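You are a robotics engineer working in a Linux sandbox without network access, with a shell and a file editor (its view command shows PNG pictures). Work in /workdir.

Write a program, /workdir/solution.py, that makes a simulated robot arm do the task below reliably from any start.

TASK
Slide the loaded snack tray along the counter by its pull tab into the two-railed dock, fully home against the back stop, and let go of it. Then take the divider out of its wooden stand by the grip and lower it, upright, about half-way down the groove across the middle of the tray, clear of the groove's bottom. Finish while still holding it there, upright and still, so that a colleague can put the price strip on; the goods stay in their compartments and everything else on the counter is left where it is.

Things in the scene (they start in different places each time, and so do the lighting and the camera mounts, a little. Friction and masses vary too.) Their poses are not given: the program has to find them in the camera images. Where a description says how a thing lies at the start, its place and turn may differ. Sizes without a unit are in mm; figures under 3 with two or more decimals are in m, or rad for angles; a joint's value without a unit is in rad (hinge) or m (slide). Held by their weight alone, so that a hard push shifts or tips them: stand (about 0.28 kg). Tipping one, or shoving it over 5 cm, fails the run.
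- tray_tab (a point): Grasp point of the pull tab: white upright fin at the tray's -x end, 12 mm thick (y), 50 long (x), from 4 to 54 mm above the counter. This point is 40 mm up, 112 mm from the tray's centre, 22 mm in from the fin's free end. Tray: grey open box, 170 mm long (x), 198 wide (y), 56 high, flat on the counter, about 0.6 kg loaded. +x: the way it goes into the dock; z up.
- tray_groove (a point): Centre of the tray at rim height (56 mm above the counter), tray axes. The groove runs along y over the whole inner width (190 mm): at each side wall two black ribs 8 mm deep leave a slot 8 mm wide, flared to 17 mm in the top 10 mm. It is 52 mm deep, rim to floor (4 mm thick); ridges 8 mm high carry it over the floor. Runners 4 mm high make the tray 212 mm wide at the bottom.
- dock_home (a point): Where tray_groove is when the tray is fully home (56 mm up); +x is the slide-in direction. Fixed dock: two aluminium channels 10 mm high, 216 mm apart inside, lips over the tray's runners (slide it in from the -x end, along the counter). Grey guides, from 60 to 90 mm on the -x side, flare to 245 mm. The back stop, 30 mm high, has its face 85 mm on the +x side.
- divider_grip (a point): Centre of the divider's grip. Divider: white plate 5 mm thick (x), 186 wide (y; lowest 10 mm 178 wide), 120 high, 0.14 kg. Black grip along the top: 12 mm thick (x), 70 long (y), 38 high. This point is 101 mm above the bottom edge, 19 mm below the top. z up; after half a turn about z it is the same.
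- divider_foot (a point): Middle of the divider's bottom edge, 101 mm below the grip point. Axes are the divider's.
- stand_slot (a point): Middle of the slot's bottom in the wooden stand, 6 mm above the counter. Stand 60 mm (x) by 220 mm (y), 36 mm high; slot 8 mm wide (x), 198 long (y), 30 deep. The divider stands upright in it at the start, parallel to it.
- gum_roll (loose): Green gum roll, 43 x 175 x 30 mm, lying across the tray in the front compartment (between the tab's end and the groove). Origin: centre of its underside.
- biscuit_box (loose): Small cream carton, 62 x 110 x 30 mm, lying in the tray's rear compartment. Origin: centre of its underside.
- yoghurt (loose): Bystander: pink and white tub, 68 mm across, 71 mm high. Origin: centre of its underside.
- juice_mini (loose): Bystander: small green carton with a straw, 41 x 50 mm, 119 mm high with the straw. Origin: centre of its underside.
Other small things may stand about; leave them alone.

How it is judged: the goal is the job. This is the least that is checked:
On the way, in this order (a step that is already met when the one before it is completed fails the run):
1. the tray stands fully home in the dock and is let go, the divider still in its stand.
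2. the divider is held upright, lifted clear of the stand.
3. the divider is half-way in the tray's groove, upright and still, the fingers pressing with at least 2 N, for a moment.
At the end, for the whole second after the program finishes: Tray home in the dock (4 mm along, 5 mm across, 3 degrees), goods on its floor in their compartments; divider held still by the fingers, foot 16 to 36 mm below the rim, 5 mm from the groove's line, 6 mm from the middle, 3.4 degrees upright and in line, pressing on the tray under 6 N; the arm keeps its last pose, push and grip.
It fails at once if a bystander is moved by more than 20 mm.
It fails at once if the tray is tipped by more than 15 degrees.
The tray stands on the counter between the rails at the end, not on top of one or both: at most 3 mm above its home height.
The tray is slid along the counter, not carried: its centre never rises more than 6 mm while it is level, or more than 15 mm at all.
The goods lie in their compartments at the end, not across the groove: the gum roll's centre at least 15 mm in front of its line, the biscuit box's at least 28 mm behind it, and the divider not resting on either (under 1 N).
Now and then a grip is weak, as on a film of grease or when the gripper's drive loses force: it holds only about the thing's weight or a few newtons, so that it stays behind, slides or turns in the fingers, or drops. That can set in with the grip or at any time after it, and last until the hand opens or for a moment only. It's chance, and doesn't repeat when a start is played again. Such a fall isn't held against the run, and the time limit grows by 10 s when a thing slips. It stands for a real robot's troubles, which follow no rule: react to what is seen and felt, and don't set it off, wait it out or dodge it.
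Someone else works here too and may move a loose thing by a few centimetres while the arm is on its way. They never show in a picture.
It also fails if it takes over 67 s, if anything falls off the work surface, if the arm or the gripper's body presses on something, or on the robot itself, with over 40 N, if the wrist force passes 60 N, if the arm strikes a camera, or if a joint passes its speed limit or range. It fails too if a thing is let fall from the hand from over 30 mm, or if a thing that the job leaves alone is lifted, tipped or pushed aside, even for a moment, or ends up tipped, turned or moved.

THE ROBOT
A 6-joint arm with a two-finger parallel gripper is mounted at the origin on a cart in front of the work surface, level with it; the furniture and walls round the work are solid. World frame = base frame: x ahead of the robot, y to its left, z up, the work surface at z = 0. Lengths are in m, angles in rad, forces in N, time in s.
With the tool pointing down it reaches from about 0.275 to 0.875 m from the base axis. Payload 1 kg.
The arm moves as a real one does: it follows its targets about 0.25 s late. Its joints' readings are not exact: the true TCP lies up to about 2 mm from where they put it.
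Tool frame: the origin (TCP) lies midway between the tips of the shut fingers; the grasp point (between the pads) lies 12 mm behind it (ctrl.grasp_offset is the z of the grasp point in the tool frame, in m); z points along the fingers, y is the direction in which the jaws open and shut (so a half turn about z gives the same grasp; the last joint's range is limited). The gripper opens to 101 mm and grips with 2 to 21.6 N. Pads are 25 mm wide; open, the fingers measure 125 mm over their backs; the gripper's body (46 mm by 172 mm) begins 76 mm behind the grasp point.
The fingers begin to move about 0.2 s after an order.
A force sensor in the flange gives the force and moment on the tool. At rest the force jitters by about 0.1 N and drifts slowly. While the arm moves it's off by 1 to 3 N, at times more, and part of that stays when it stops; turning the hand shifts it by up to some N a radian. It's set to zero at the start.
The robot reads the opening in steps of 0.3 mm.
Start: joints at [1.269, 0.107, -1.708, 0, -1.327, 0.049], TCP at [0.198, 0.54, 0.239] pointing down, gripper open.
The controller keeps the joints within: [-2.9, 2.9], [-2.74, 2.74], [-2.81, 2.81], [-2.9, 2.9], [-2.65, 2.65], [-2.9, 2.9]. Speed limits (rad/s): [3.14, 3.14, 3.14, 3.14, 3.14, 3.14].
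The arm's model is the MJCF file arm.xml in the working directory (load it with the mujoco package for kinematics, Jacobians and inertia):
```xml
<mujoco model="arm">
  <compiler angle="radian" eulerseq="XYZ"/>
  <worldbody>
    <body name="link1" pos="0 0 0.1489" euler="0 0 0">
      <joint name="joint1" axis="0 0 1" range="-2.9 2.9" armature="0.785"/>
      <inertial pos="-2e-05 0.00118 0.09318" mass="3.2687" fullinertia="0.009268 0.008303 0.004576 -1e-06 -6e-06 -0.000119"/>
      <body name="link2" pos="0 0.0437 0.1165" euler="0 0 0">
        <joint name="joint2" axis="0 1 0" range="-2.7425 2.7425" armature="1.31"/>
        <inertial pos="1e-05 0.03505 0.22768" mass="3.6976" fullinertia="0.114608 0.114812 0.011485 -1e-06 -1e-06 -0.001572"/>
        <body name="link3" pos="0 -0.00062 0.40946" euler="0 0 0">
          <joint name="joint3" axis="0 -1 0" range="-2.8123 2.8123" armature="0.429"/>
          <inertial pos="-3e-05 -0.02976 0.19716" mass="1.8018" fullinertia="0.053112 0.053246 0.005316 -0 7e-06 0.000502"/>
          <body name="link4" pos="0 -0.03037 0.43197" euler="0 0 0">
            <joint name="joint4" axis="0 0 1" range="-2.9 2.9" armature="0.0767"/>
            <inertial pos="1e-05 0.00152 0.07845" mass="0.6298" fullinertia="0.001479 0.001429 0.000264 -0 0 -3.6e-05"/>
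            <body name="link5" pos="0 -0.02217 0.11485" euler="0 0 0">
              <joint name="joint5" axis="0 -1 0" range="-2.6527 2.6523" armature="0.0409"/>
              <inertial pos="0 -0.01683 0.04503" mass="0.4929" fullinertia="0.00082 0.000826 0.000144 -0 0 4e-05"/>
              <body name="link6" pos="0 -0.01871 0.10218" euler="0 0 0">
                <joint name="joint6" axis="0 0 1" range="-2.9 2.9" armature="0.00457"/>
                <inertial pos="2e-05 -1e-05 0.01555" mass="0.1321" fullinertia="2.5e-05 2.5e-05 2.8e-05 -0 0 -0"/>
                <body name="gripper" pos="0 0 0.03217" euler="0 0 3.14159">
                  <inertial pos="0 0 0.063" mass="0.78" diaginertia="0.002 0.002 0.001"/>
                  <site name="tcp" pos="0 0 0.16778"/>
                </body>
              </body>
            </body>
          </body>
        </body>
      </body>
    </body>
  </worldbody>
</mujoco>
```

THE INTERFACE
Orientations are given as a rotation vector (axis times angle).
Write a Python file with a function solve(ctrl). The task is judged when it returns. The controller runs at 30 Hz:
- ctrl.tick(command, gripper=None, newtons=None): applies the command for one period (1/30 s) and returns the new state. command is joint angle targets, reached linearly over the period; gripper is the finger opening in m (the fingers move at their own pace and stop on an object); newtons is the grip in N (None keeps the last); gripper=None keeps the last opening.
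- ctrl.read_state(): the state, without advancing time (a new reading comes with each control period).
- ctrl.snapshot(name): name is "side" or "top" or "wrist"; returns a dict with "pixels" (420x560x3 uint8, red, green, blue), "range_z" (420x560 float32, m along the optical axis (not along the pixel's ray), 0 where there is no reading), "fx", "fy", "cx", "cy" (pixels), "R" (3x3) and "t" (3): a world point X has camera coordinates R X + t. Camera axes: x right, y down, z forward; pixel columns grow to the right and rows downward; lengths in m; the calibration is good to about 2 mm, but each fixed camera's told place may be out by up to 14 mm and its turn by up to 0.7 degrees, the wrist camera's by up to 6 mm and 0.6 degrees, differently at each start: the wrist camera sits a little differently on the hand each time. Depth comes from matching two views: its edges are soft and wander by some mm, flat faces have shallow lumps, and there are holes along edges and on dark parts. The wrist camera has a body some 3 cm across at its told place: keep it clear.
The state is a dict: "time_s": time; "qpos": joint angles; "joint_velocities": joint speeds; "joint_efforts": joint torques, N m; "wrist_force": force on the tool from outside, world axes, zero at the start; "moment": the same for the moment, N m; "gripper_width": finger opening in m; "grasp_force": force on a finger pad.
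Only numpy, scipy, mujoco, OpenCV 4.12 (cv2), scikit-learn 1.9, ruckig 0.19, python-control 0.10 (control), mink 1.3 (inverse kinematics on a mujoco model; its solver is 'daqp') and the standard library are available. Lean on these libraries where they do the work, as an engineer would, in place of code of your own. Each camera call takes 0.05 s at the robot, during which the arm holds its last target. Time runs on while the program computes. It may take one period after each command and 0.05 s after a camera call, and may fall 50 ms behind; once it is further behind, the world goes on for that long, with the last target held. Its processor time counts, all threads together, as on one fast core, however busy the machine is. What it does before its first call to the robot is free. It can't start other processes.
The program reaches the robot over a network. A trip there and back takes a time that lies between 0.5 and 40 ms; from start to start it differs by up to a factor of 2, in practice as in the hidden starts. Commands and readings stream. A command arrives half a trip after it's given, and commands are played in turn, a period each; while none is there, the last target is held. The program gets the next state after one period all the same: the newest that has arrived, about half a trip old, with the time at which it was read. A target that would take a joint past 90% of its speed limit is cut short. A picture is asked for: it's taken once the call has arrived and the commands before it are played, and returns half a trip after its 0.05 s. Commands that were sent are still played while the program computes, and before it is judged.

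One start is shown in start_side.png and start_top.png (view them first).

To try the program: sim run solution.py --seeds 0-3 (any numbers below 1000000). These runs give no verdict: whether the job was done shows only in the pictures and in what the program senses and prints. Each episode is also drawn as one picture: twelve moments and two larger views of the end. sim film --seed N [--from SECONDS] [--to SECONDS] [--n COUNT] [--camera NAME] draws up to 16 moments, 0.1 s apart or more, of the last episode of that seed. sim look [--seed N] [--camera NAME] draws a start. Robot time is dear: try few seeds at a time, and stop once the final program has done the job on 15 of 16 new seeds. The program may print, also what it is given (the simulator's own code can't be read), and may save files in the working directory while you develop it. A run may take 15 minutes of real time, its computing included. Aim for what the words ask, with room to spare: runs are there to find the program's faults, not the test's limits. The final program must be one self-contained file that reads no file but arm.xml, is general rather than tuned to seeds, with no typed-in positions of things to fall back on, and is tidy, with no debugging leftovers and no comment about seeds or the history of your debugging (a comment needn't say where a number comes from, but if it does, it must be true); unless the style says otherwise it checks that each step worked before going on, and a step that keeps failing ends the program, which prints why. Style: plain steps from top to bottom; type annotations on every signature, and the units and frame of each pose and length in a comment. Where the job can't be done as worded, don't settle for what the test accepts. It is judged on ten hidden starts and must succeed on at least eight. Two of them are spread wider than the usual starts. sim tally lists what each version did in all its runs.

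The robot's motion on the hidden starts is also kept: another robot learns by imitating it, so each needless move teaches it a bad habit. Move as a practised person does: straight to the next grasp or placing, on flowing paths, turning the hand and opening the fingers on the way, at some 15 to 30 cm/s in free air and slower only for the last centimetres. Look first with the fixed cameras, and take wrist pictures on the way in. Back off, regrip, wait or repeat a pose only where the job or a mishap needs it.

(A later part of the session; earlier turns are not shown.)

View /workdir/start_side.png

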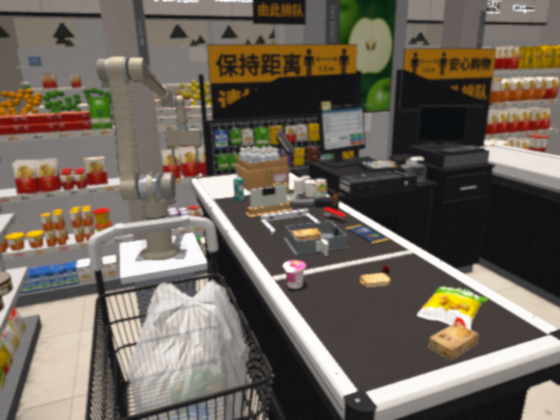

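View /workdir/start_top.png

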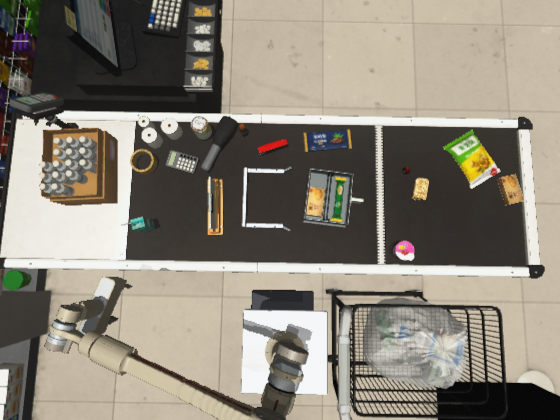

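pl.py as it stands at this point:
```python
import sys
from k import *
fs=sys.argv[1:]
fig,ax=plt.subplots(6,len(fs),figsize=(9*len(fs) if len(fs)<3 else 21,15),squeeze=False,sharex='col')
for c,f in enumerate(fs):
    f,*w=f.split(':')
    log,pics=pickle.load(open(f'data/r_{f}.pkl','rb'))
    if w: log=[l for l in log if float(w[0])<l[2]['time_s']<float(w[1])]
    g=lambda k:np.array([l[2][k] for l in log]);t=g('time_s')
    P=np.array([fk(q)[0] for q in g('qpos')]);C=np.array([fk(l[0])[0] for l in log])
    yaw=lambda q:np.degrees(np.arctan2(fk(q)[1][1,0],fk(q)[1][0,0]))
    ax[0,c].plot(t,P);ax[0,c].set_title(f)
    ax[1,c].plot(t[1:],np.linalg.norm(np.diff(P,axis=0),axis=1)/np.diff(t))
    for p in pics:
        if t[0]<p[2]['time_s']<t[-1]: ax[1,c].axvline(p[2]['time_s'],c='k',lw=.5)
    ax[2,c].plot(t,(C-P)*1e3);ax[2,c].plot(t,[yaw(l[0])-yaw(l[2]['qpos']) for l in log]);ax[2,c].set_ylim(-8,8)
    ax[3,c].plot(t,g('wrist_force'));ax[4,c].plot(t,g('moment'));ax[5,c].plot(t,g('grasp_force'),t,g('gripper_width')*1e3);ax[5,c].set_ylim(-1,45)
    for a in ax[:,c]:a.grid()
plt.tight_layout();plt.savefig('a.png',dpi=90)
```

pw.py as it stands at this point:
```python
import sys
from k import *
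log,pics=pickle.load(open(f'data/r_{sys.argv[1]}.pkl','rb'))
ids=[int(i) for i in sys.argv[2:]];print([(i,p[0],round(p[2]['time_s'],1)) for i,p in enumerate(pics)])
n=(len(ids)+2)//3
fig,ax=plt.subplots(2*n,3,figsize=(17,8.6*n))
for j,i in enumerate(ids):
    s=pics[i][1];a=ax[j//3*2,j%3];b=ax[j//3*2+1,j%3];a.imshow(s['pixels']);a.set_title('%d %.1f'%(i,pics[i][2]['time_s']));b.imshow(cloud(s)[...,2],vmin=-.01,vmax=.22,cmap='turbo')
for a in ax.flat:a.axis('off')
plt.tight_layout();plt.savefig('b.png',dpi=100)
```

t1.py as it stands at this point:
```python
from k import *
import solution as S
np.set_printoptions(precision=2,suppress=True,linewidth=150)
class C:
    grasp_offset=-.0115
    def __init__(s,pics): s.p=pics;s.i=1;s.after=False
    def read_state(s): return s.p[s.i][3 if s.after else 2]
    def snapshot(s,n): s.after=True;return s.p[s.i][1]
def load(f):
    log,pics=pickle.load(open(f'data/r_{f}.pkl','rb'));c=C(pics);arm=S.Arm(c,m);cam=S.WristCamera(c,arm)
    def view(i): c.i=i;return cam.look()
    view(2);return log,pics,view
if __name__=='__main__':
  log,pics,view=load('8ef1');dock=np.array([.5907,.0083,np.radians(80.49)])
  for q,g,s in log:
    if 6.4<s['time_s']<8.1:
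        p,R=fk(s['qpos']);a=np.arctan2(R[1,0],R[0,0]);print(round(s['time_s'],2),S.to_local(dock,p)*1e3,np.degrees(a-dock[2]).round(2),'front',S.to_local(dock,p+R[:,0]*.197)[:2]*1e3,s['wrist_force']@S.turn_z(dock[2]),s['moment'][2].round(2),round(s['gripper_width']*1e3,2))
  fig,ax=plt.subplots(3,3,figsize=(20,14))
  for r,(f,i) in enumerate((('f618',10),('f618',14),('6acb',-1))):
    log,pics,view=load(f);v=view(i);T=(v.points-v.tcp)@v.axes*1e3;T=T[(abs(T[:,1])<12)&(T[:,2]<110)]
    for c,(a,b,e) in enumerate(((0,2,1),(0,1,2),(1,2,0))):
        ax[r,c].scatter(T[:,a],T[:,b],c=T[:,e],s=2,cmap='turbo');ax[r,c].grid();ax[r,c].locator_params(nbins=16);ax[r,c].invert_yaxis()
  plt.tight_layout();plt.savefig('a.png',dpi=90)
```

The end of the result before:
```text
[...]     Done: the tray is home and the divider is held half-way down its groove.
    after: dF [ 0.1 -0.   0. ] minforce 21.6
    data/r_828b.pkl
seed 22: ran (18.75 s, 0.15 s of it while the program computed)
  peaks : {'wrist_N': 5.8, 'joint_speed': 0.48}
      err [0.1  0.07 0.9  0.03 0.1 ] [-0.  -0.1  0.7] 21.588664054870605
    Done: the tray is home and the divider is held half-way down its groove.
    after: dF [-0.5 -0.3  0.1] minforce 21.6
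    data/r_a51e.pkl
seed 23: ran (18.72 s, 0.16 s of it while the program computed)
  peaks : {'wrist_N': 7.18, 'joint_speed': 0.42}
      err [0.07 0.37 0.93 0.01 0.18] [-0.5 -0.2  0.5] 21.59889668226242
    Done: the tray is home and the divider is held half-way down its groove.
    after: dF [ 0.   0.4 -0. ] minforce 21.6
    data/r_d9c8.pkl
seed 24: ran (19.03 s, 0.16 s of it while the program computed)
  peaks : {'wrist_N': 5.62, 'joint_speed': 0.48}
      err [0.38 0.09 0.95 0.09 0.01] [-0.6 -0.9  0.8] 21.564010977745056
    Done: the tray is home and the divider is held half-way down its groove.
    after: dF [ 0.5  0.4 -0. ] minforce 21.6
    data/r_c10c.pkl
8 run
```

```bash
cd /workdir; awk '/^seed 17/,/^seed 18/' all.log | cut -c1-130; python pl.py 9c41:10:31; python pw.py 9c41 8 9 12 15 16 19
```

View /workdir/b.png

```text
seed 17: ran (31.47 s, 0.24 s of it while the program computed)
  peaks (forces smoothed over 0.04 s; joint_speed as a share of its limit): {'wrist_N': 12.04, 'joint_speed': 0.52}
  printed:
    dock [0.525 0.075 1.484] 0.77
    tray [ 0.518 -0.154  1.553] 0.55
    divider [0.59  0.24  1.396] 0.78
      loc [535.4  74.1] 87.59 0.7 950 [0.5   0.104 0.178]
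      loc [ 530.1 -154.5] 89.02 0.76 894 [ 0.52  -0.162  0.123]
      loc [ 530.5 -154.6] 89.07 0.57 921 [ 0.519 -0.242  0.101]
      tray in hand [112.    -0.03   0.1 ]
      tray in hand [111.98  -0.06   0.09]
      slide end 8.93 -0.5 [-5.8 -1.6 -1.4]
      loc [535.3  74. ] 87.51 0.76 870 [0.555 0.067 0.164]
      home? [-0.18  0.05 -0.08]
      loc [573.4 242.5] 78.81 0.67 1873 [0.569 0.135 0.181]
      loc [584.1 240.5] 78.96 0.67 1045 [0.58  0.213 0.165]
    The divider has moved; aiming again.
      loc [594.7 238.4] 79.1 0.69 2300 [0.574 0.239 0.142]
      loc [597.1 237.9] 79.12 0.73 2160 [0.589 0.24  0.155]
      hold [ -0.96  -0.28 -31.22   0.13] 708 301 [0.597 0.238 0.094]
      hold [ -0.97  -0.25 -31.3    0.2 ] 706 311 [0.595 0.237 0.11 ]
      hold [ -0.87  -0.24 -31.25   0.14] 706 312 [0.571 0.163 0.174]
      hold [ -0.96  -0.23 -31.16   0.17] 703 303 [0.548 0.103 0.175]
      loc [535.3  73.8] 87.55 0.7 950 [0.548 0.103 0.175]
    The divider meets resistance; lifting it to aim again.
      hold [ -2.35  -0.36 -31.24  -5.02] 735 306 [0.536 0.073 0.152]
      loc [537.6  73.6] 87.51 0.68 976 [0.536 0.073 0.152]
      home? [-0.43 -2.2  -0.08]
      hold [ -2.36  -0.36 -31.34  -4.95] 747 309 [0.536 0.073 0.153]
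      err [ 0.89  0.19 34.14  0.03  5.12] [-0.3  0.3 -0.5] 21.59977912902832
    The divider meets resistance; lifting it to aim again.
      hold [ -3.87  -0.36 -31.36  -9.67] 798 296 [0.538 0.073 0.152]
      loc [538.   73.6] 87.55 0.7 929 [0.538 0.073 0.152]
      home? [-0.43 -2.63 -0.04]
      hold [ -3.67  -0.36 -31.7   -9.38] 791 271 [0.537 0.073 0.153]
      err [ 0.8   0.05 34.35  0.03  4.43] [-0.5 -0.1 -0.3] 21.599929332733154
    The divider meets resistance; lifting it to aim again.
      hold [ -5.08  -0.36 -31.41 -14.26] 845 290 [0.537 0.073 0.152]
      loc [538.3  73.7] 87.53 0.6 868 [0.537 0.073 0.152]
      home? [-0.34 -2.96 -0.06]
      hold [ -5.34  -0.37 -31.52 -14.14] 831 266 [0.536 0.073 0.152]
      err [ 0.68  0.17 33.89  0.01  4.77] [0.4 0.2 0.3] 21.599880158901215
    The divider meets resistance; lifting it to aim again.
      hold [ -8.22  -0.44 -30.84 -24.39] 991 253 [0.536 0.073 0.152]
      loc [538.7  73.6] 87.54 0.62 884 [0.536 0.073 0.152]
      home? [-0.36 -3.33 -0.05]
      hold [ -8.3   -0.42 -30.65 -24.52] 996 264 [0.536 0.073 0.152]
      err [ 2.24  0.02 33.36  0.01 10.38] [ 0.4 -0.3 -0.4] 21.59998655319214
    The divider meets resistance; lifting it to aim again.
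      hold [-13.74  -0.43 -46.37 -16.98] 722 159 [0.534 0.073 0.152]
      loc [539.6  73.6] 87.61 0.56 862 [0.534 0.073 0.152]
      home? [-0.32 -4.21  0.02]
      hold [-14.22  -0.44 -47.74 -15.9 ] 727 153 [0.534 0.073 0.153]
      err [ 6.66  0.27 52.39  0.07  8.62] [-0.2  0.2 -0.6] 21.599704921245575
    The divider meets resistance; lifting it to aim again.
      hold [-16.68  -0.42 -56.2   -9.09] 628 88 [0.541 0.073 0.134]
      loc [539.   73.7] 87.56 0.58 1007 [0.541 0.073 0.134]
      home? [-0.34 -3.62 -0.03]
      hold [-16.64  -0.44 -56.82  -8.5 ] 608 87 [0.54  0.073 0.134]
      err [ 6.82  0.3  42.69  0.04  7.42] [ 0.1  0.1 -0. ] 21.59995436668396
    Stopped: the divider does not come to rest half-way down the groove.
    after: dF [ 0.5 -0.4  0.4] minforce 21.6
    data/r_9c41.pkl
seed 18: ran (17.76 s, 0.15 s of it while the program computed)
seed 17 drawn, picture: /workdir/pics/film_50_17.png
seed 18 drawn, picture: /workdir/pics/film_50_18.png
[(0, 'top', 0.0), (1, 'wrist', 0.2), (2, 'wrist', 2.8), (3, 'wrist', 3.8), (4, 'wrist', 4.2), (5, 'wrist', 5.6), (6, 'wrist', 7.9), (7, 'wrist', 10.5), (8, 'wrist', 10.9), (9, 'wrist', 11.4), (10, 'wrist', 12.0), (11, 'wrist', 12.6), (12, 'wrist', 13.9), (13, 'wrist', 14.4), (14, 'wrist', 15.3), (15, 'wrist', 15.6), (16, 'wrist', 17.9), (17, 'wrist', 18.3), (18, 'wrist', 20.1), (19, 'wrist', 20.5), (20, 'wrist', 22.4), (21, 'wrist', 22.7), (22, 'wrist', 24.4), (23, 'wrist', 24.8), (24, 'wrist', 26.6), (25, 'wrist', 26.9), (26, 'wrist', 28.8), (27, 'wrist', 29.2), (28, 'wrist', 29.9), (29, 'top', 30.0)]
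```

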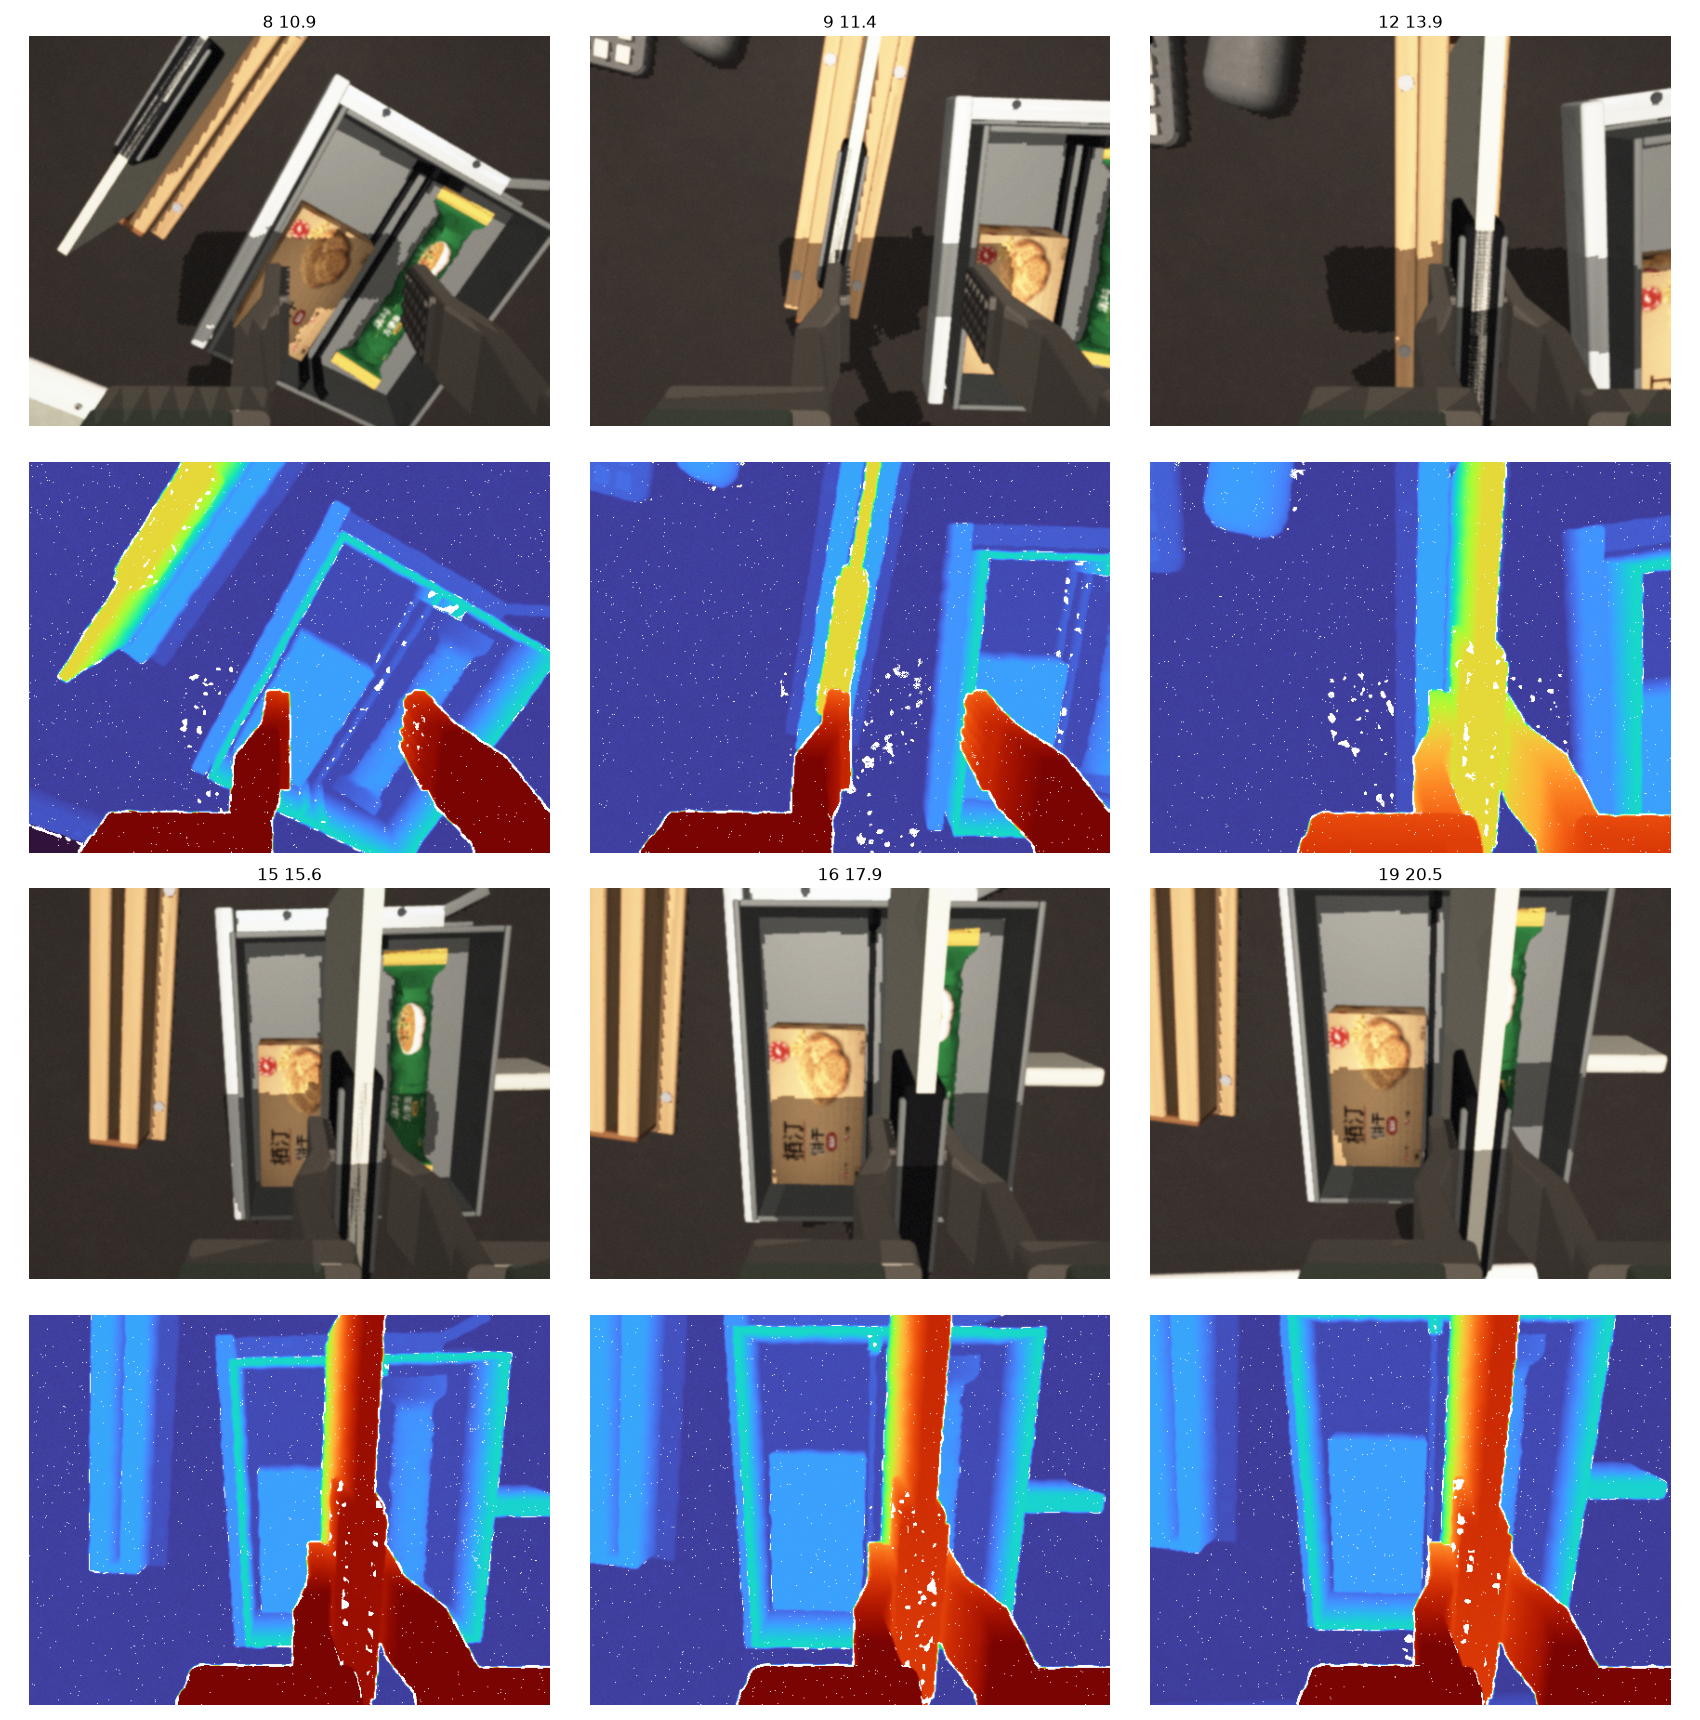

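```bash
cd /workdir; cat > t9.py <<'E'
from t1 import *
log,pics,view=load('9c41')
fig,ax=plt.subplots(4,2,figsize=(20,16))
d=np.array([.597,.238,np.radians(79.1)])
for r,i in enumerate((8,11)):
    v=view(i);Q=S.to_local(d,v.points)*1e3;Q=Q[(abs(Q[:,0])<25)&(abs(Q[:,1])<130)&(Q[:,2]>3)&(Q[:,2]<130)]
    ax[r,0].scatter(Q[:,1],Q[:,2],c=Q[:,0],s=2);ax[r,1].scatter(Q[:,1],Q[:,0],c=Q[:,2],s=2)
v=view(15);T=(v.points-v.tcp)@v.axes*1e3;T=T[(abs(T[:,1])<8)&(T[:,2]<110)];ax[2,0].scatter(T[:,0],-T[:,2],c=T[:,1],s=2);ax[2,1].scatter(T[:,0],T[:,1],c=T[:,2],s=2)
Q=S.to_local([.5353,.0738,np.radians(87.55)],v.points)*1e3;Q=Q[(Q[:,2]>20)&(Q[:,2]<62)&(abs(Q[:,0])<100)];ax[3,0].scatter(Q[:,1],Q[:,0],c=Q[:,2],s=2)
for a in ax.flat:a.grid();a.locator_params(nbins=20)
plt.tight_layout();plt.savefig('b.png',dpi=90)
E
python t9.py; python pl.py 9c41:14.5:20.5
```

View /workdir/b.png

View /workdir/a.png

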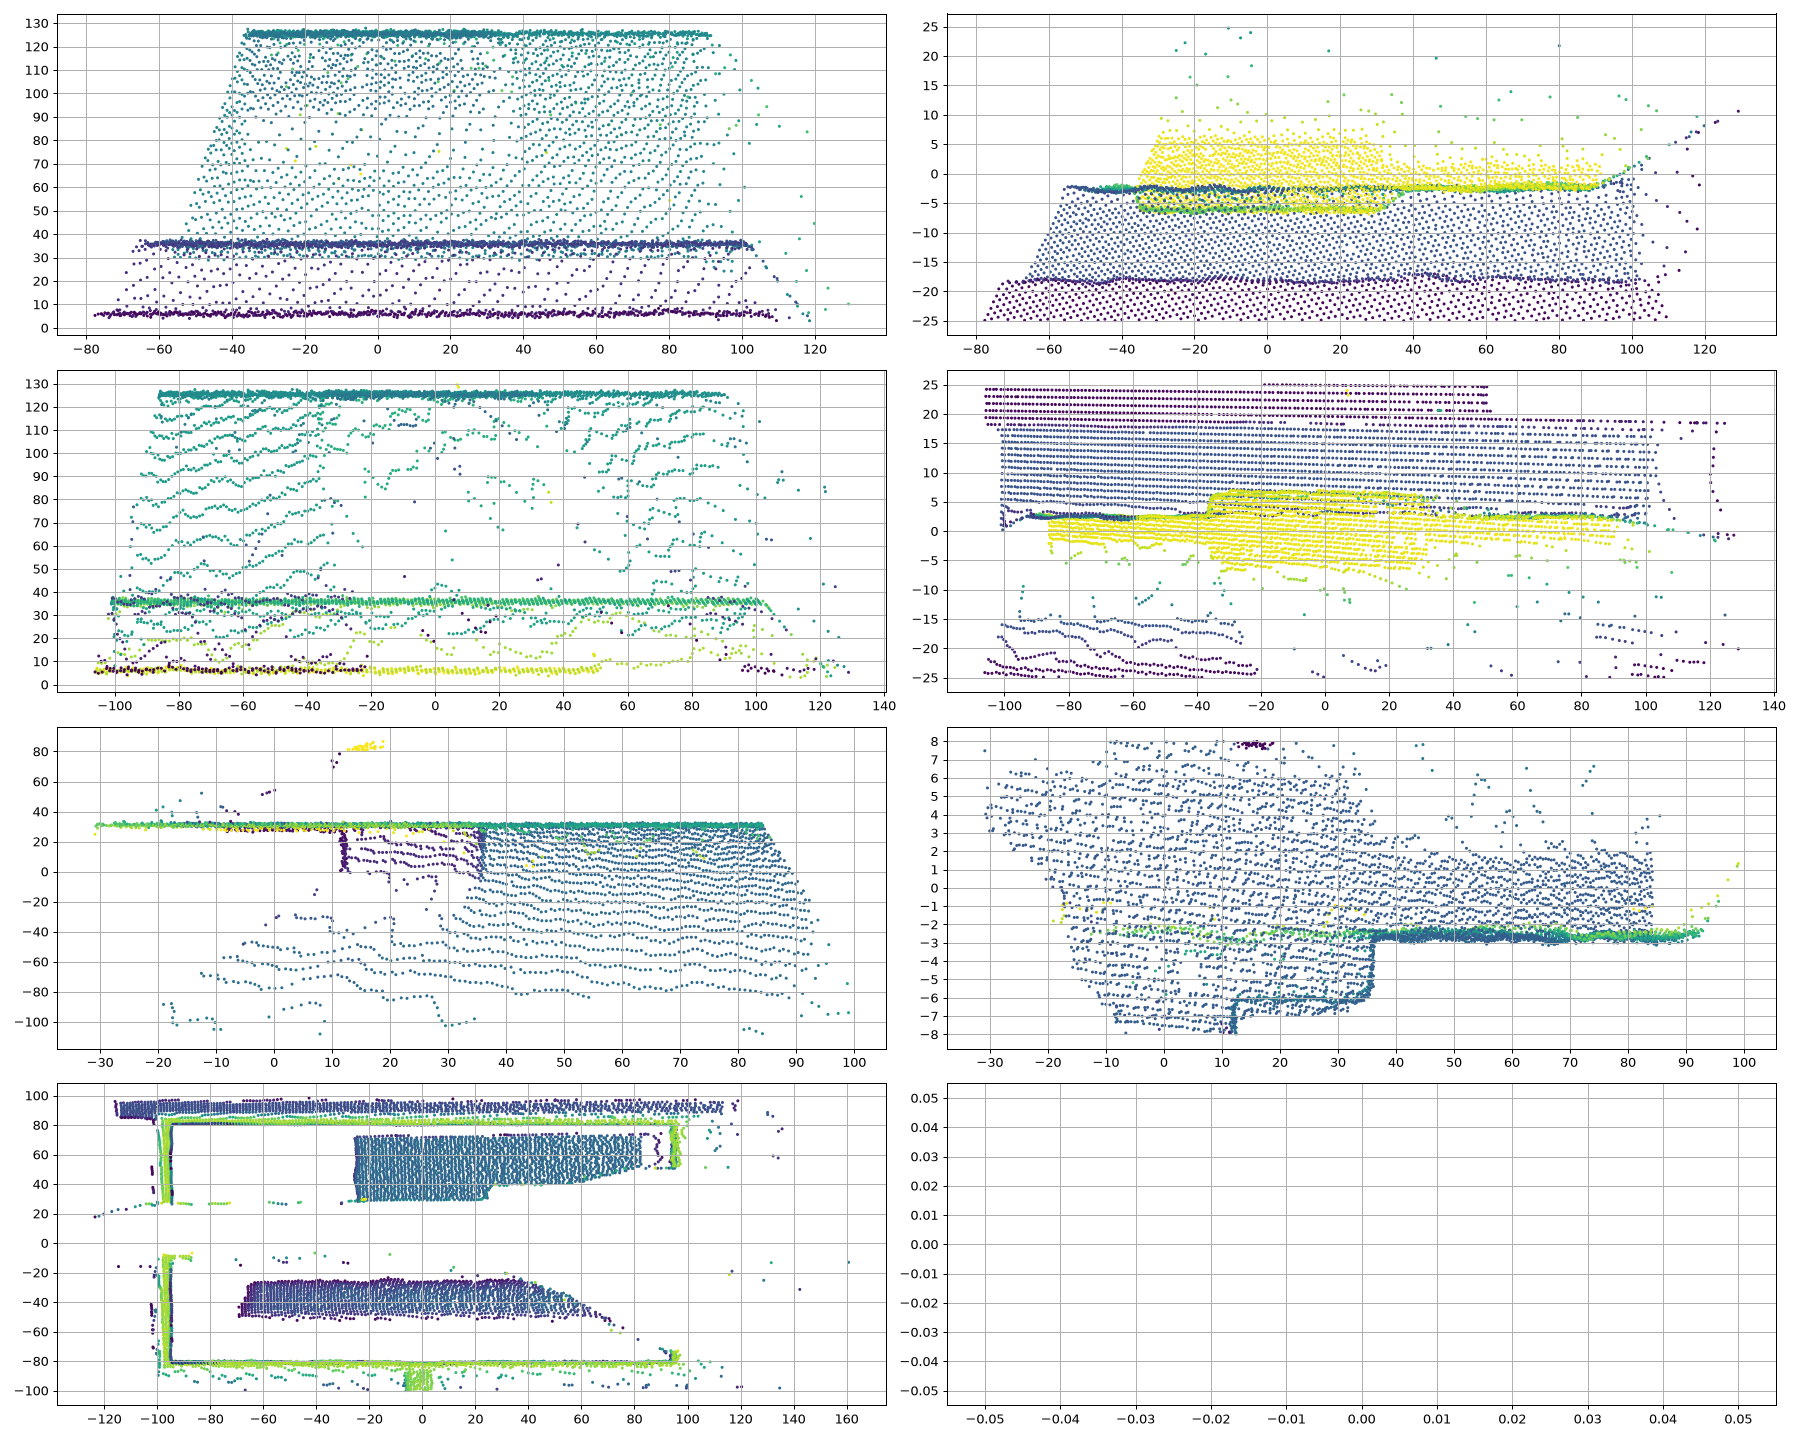

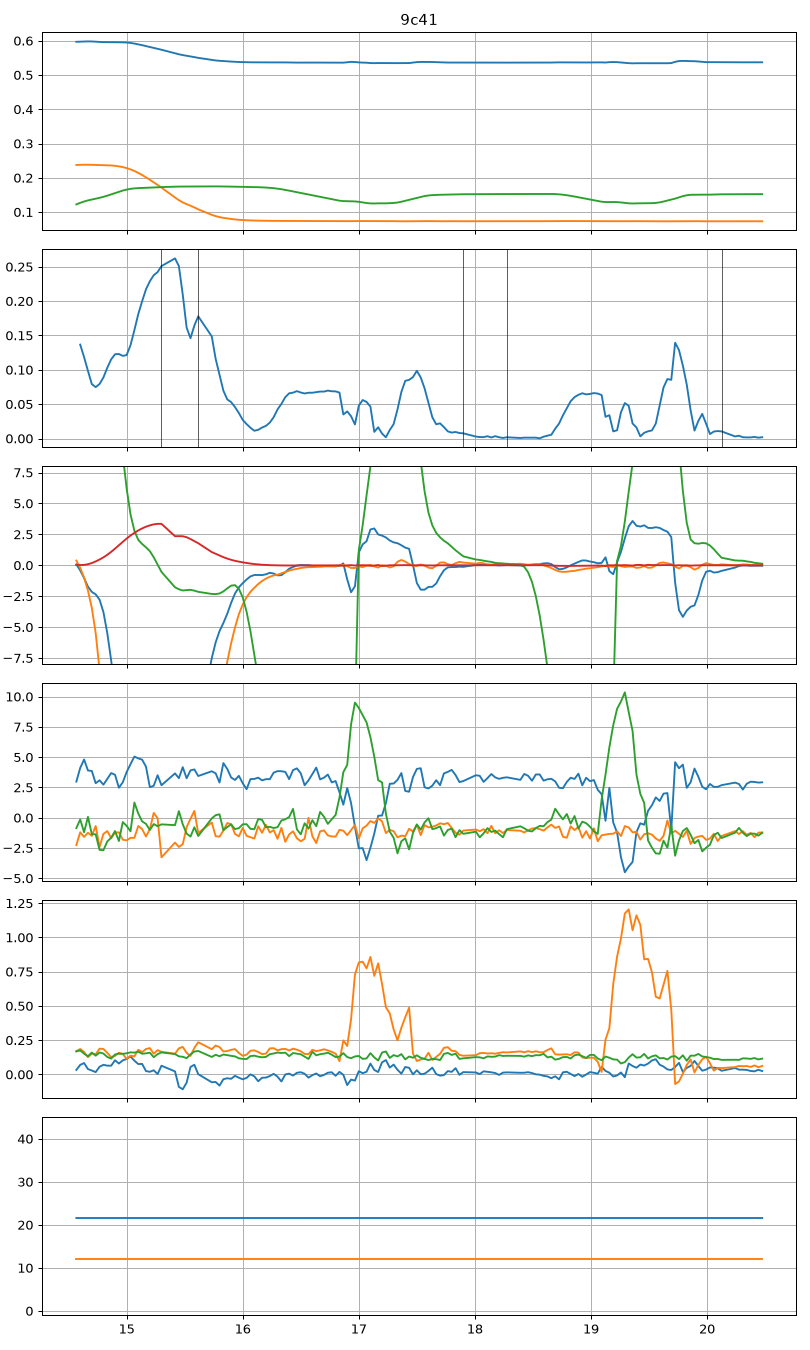

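```bash
cd /workdir; cat > t10.py <<'E'
from t1 import *
import glob,io,contextlib,os
for fn in sorted(glob.glob('data/r_*.pkl')):
    f=fn[7:11];log,pics,view=load(f);o=[]
    for i,p in enumerate(pics):
        if p[0]!='wrist' or p[2]['grasp_force']<5 or fk(p[2]['qpos'])[0][2]<.16: continue
        v=view(i);T=(v.points-v.tcp)@v.axes*1e3;T=T[(T[:,0]>17)&(abs(T[:,1])<9)&(abs(T[:,2])<75)]
        with contextlib.redirect_stdout(io.StringIO()): h=S.divider_in_hand(v)*1e3
        dn=T[:,2]-h[2];face=h[1]-2.5
        e=T[(abs(T[:,1]-face+1.9)<.9)&(dn>4)&(dn<26),0]
        far=T[(abs(T[:,1]-face)<.7)&(dn>55)&(dn<90),0]
        # colour silhouette of far edge is not used; depth extent only
        o+=[h[0],np.median(e)-35,len(e),np.percentile(far,99)-93]
    print(f,np.array(o))
E
python t10.py
```

```text
195c [ 0.05  1.61 31.    0.33  0.25  1.71 31.    0.17]
291c [-0.79  0.6  31.   -1.04 -0.83  0.61 32.   -1.29]
2e09 [ 3.12  5.32 24.    3.76  3.7   5.21 25.    3.79]
43d3 [-0.94  0.46 30.   -1.19 -1.02  0.34 31.   -0.82]
4619 [-1.54  0.06 24.   -1.35 -1.58  0.13 30.   -1.86]
4bdd [-0.36  1.08 38.   -0.52 -0.31  1.14 35.   -1.27]
61a9 [-2.42 -0.89 22.   -1.31 -1.89 -0.68 30.   -2.02]
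6acb [-0.03  1.41 31.   -0.98 -0.09  1.22 33.   -0.72]
7e46 [-1.51 -0.23 24.   -1.32 -1.62 -0.14 26.   -1.25]
8242 [-1.66 -0.26 40.   -1.21 -1.59 -0.17 34.   -0.94]
828b [-1.35  0.35 24.   -1.16 -1.22  0.3  31.   -0.57]
8ef1 [-0.54  1.08 28.   -0.59 -0.32  1.11 36.   -0.42]
9c41 [-0.87  0.74 27.   -0.87 -0.95  0.76 21.   -0.95]
a51e [-0.76  0.59 30.   -0.95 -1.12  0.61 19.   -1.19]
bf47 []
bfe5 [-0.78  0.5  34.   -0.39 -0.88  0.65 25.   -0.56]
c10c [-1.51  0.3  23.   -1.23 -1.38  0.18 21.   -1.75]
c40a [-2.05 -0.75 38.   -2.48 -2.28 -0.8  35.   -2.25]
c87c [-0.81  0.74 32.   -0.88 -0.93  0.5  32.   -1.09]
cc43 [-1.25 -0.04 34.   -1.51 -1.16  0.02 32.   -1.23]
d35e [-0.84  0.64 36.   -0.54 -0.83  0.52 36.   -0.52]
d772 [-1.03  0.47 39.   -0.95 -0.73  0.56 37.   -1.05]
d9c8 [-0.8   0.7  35.   -0.47 -0.74  0.75 37.   -0.29]
f3f6 [-1.53 -0.14 47.   -0.97 -1.53 -0.04 38.   -1.04]
f618 [ 0.    1.31 35.    0.33  0.06  1.56 35.    0.55]
```

```bash
cd /workdir; cat > t11.py <<'E'
from t1 import *
import io,contextlib
fig,ax=plt.subplots(3,1,figsize=(16,14))
for f in ('9c41','f618','2e09','61a9','c40a','4bdd','8242','d9c8'):
    log,pics,view=load(f)
    i=[i for i,p in enumerate(pics) if p[0]=='wrist' and p[2]['grasp_force']>5 and fk(p[2]['qpos'])[0][2]>.16][1]
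    v=view(i);s=pics[i][1];pc,_=S.camera_points(s,2);A=np.linalg.lstsq(np.c_[v.points,np.ones(len(pc))],pc,rcond=None)[0]
    def samp(W):
        c=W@A[:3]+A[3];return cv2.remap(s['pixels'].min(2).astype('f4'),(c[...,0]/c[...,2]*s['fx']+s['cx']).astype('f4'),(c[...,1]/c[...,2]*s['fy']+s['cy']).astype('f4'),cv2.INTER_LINEAR)
    with contextlib.redirect_stdout(io.StringIO()): h=S.divider_in_hand(v);t=S.locate(v,S.TRAY,np.r_[v.tcp[:2]-[0,.03],1.55])
    xs=np.arange(.028,.042,.0001);Y,X=np.meshgrid(np.linspace(-.0015,.0015,9),xs,indexing='ij')
    ax[0].plot(xs*1e3,samp(np.stack([X+h[0],Y+h[1],X*0+h[2]+X*h[3]],-1)@v.axes.T+v.tcp).mean(0),label=f)
    ys=np.arange(.088,.106,.0001);X,Y=np.meshgrid(np.r_[np.linspace(-.07,-.04,9),np.linspace(.04,.07,9)],ys,indexing='ij')
    for k,sg in((1,-1),(2,1)): ax[k].plot(ys*1e3,np.median(samp(np.stack([X,Y*sg,X*0+.056],-1)@S.turn_z(t[2]).T+[t[0],t[1],0]),0))
for a in ax:a.grid();a.locator_params(nbins=20)
ax[0].legend();plt.tight_layout();plt.savefig('a.png',dpi=80)
E
python t11.py
```

View /workdir/a.png

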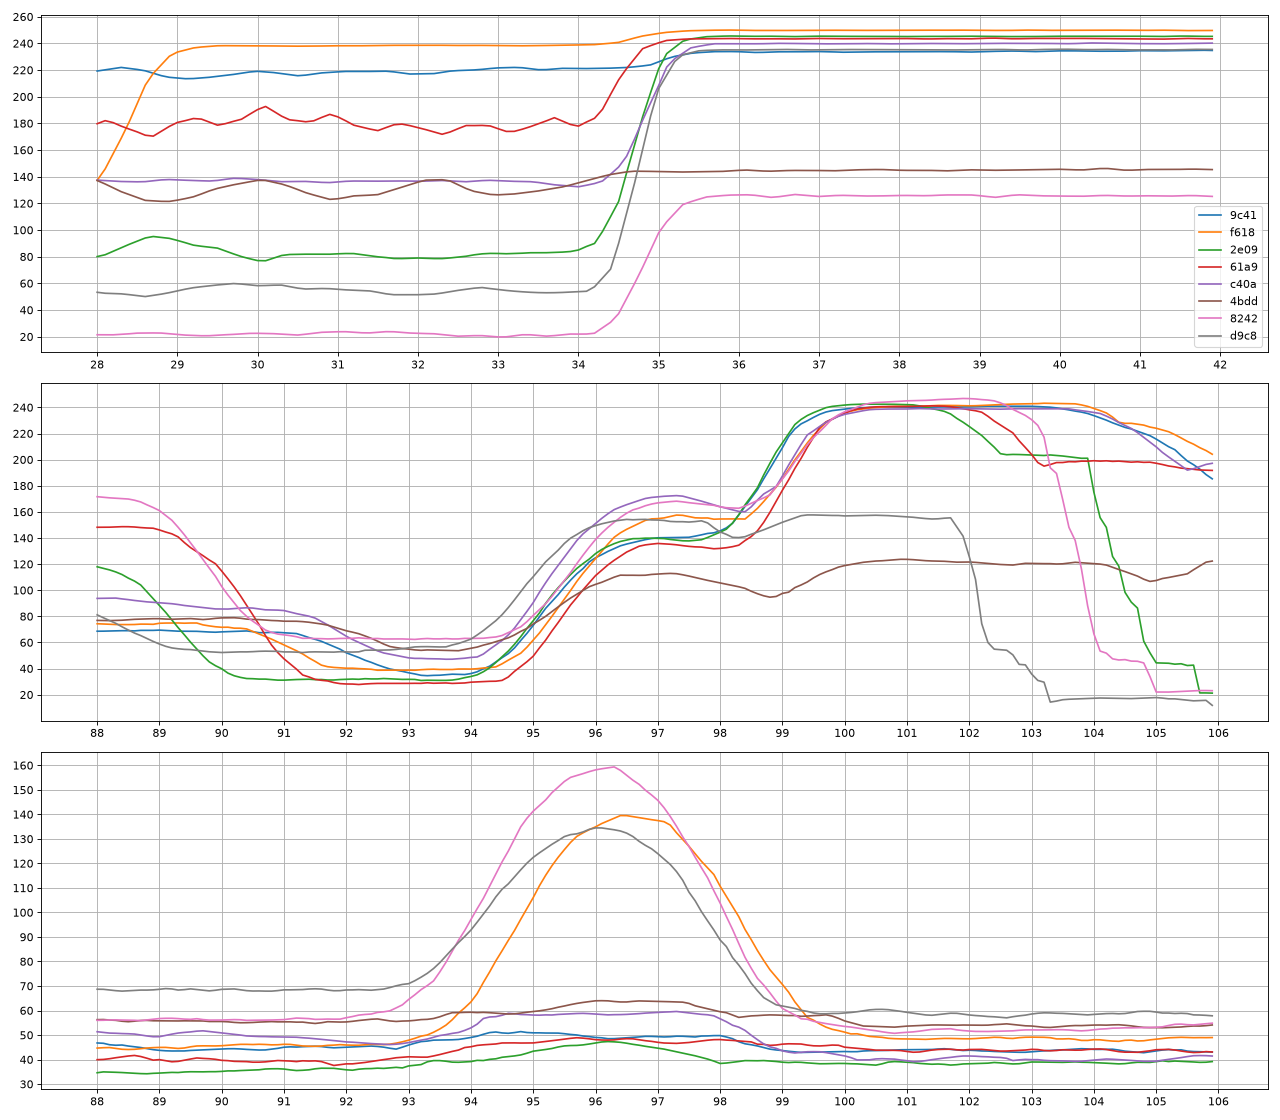

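```bash
cd /workdir; cat > t12.py <<'E'
from t1 import *
import io,contextlib
fig,ax=plt.subplots(4,4,figsize=(20,18))
for n,f in enumerate(('8242','bfe5','c87c','828b','a51e','d9c8','c10c','f3f6')):
    log,pics,view=load(f)
    i=[i for i,p in enumerate(pics) if p[0]=='wrist'][-1]
    view(i-1);v=view(i)
    with contextlib.redirect_stdout(io.StringIO()): h=S.divider_in_hand(v);t=S.locate(v,S.TRAY,np.r_[v.tcp[:2],1.55])
    Q=S.to_local(t,v.points)*1e3;a=ax.flat[2*n];k=(abs(Q[:,0]-2.5)<1)&(Q[:,1]<-70)&(Q[:,1]>-110);a.scatter(-Q[k,1],Q[k,2],s=3);k=(abs(abs(Q[:,0])-30)<10)&(Q[:,1]<-90)&(Q[:,1]>-110);a.scatter(-Q[k,1],Q[k,2],s=3);a.grid();a.locator_params(nbins=20);a.set_xlim(84,102)
    ax.flat[2*n+1].imshow(pics[i][1]['pixels'][:90,290:410])
plt.tight_layout();plt.savefig('a.png',dpi=90)
log,pics,view=load('9c41');t=np.array([.5353,.0738,np.radians(87.55)])
for q,g,s in log:
    if 16<s['time_s']<17.05:
        p,R=fk(s['qpos']);print(round(s['time_s'],2),S.to_local(t,p)*1e3,'foot',S.to_local(t,p+R@[-.00096,0,.0888])*1e3,s['wrist_force'],s['moment'])
E
python t12.py
```

View /workdir/a.png

```text
16.03 [  2.41  -2.05 173.32] foot [ 2.42 -1.41 84.51] [ 2.36 -1.5  -0.53] [-0.02  0.14  0.11]
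16.07 [  1.97  -1.83 173.16] foot [ 1.98 -1.17 84.36] [ 3.19 -1.6  -0.92] [0.   0.17 0.13]
16.1 [  1.63  -1.73 173.01] foot [ 1.65 -1.08 84.21] [ 3.21 -1.71 -0.94] [-0.01  0.18  0.14]
16.13 [  1.33  -1.74 172.72] foot [ 1.36 -1.12 83.91] [ 3.31 -0.7  -0.1 ] [-0.05  0.16  0.13]
16.17 [  1.09  -1.76 172.24] foot [ 1.12 -1.17 83.43] [ 3.09 -1.24 -0.17] [-0.02  0.15  0.13]
16.2 [  0.89  -1.71 171.66] foot [ 0.93 -1.15 82.86] [ 3.19 -0.59 -0.78] [-0.02  0.15  0.13]
16.23 [  0.74  -1.59 170.91] foot [ 0.78 -1.03 82.11] [ 3.19 -1.22 -0.75] [-0.01  0.19  0.15]
16.27 [  0.63  -1.66 169.88] foot [ 0.67 -1.14 81.07] [ 3.73 -1.02 -0.85] [0.   0.19 0.15]
16.3 [  0.58  -1.8  168.47] foot [ 0.64 -1.33 79.67] [ 3.85 -1.74 -0.78] [-0.02  0.18  0.16]
16.33 [  0.46  -1.79 166.8 ] foot [ 0.52 -1.31 77.99] [ 3.84 -0.83 -0.22] [-0.05  0.19  0.16]
16.37 [  0.36  -1.56 164.8 ] foot [ 0.4  -1.01 76.  ] [ 3.79 -1.99 -0.12] [0.   0.19 0.16]
16.4 [  0.22  -1.28 162.63] foot [ 0.25 -0.67 73.83] [ 3.19 -1.37  0.06] [0.01 0.18 0.13]
16.43 [  0.13  -1.14 160.41] foot [ 0.15 -0.48 71.61] [ 3.93 -1.12  0.73] [-0.01  0.19  0.16]
16.47 [  0.08  -1.03 158.11] foot [ 0.09 -0.34 69.31] [ 4.08 -1.69 -0.95] [0.01 0.18 0.15]
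16.5 [ -0.    -0.99 155.88] foot [ 0.01 -0.28 67.08] [ 3.67 -1.94 -1.37] [0.02 0.17 0.15]
16.53 [ -0.04  -1.01 153.7 ] foot [-0.04 -0.29 64.89] [ 2.68 -1.74 -0.45] [0.01 0.15 0.13]
16.57 [ -0.07  -1.01 151.47] foot [-0.07 -0.29 62.67] [ 3.09 -0.   -0.9 ] [-0.02  0.15  0.11]
16.6 [ -0.07  -1.07 149.25] foot [-0.06 -0.36 60.45] [ 3.61 -1.53 -0.2 ] [-0.    0.18  0.17]
16.63 [ -0.08  -1.08 147.  ] foot [-0.08 -0.37 58.2 ] [ 4.14 -2.09 -0.7 ] [0.01 0.17 0.14]
16.67 [ -0.1   -1.09 144.71] foot [-0.09 -0.38 55.91] [ 3.17 -1.12  0.49] [-0.01  0.18  0.15]
16.7 [ -0.14  -1.1  142.44] foot [-0.14 -0.38 53.64] [ 3.31 -1.04  0.09] [-0.    0.18  0.15]
16.73 [ -0.16  -1.09 140.12] foot [-0.15 -0.37 51.31] [ 3.57 -1.46 -0.51] [0.01 0.18 0.16]
16.77 [ -0.14  -1.11 137.82] foot [-0.14 -0.39 49.02] [ 2.92 -1.54 -0.12] [0.02 0.17 0.14]
16.8 [ -0.15  -1.11 135.53] foot [-0.15 -0.39 46.73] [ 3.03 -1.56  0.23] [-0.01  0.15  0.13]
16.83 [ -0.19  -1.06 133.31] foot [-0.19 -0.33 44.5 ] [ 2.11 -1.    1.66] [0.02 0.1  0.13]
16.87 [ -0.25  -0.87 132.15] foot [-0.3  -0.05 43.35] [ 1.08 -1.07  3.77] [-0.    0.25  0.16]
16.9 [ -0.1   -2.15 131.91] foot [-0.11 -1.7  43.1 ] [ 2.46 -1.44  4.36] [-0.08  0.21  0.13]
16.93 [  0.1   -3.19 131.69] foot [ 0.13 -2.91 42.88] [ 1.22 -1.01  7.72] [-0.04  0.4   0.12]
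16.97 [  0.08  -2.71 131.2 ] foot [ 0.08 -2.26 42.4 ] [-0.75 -0.6   9.51] [-0.04  0.73  0.13]
17.0 [  0.12  -1.66 130.  ] foot [ 0.12 -1.   41.2 ] [-2.53 -1.71  9.06] [0.02 0.82 0.14]
17.03 [  0.14  -0.99 128.26] foot [ 0.14 -0.18 39.46] [-2.5  -0.87  8.47] [0.01 0.82 0.11]
```

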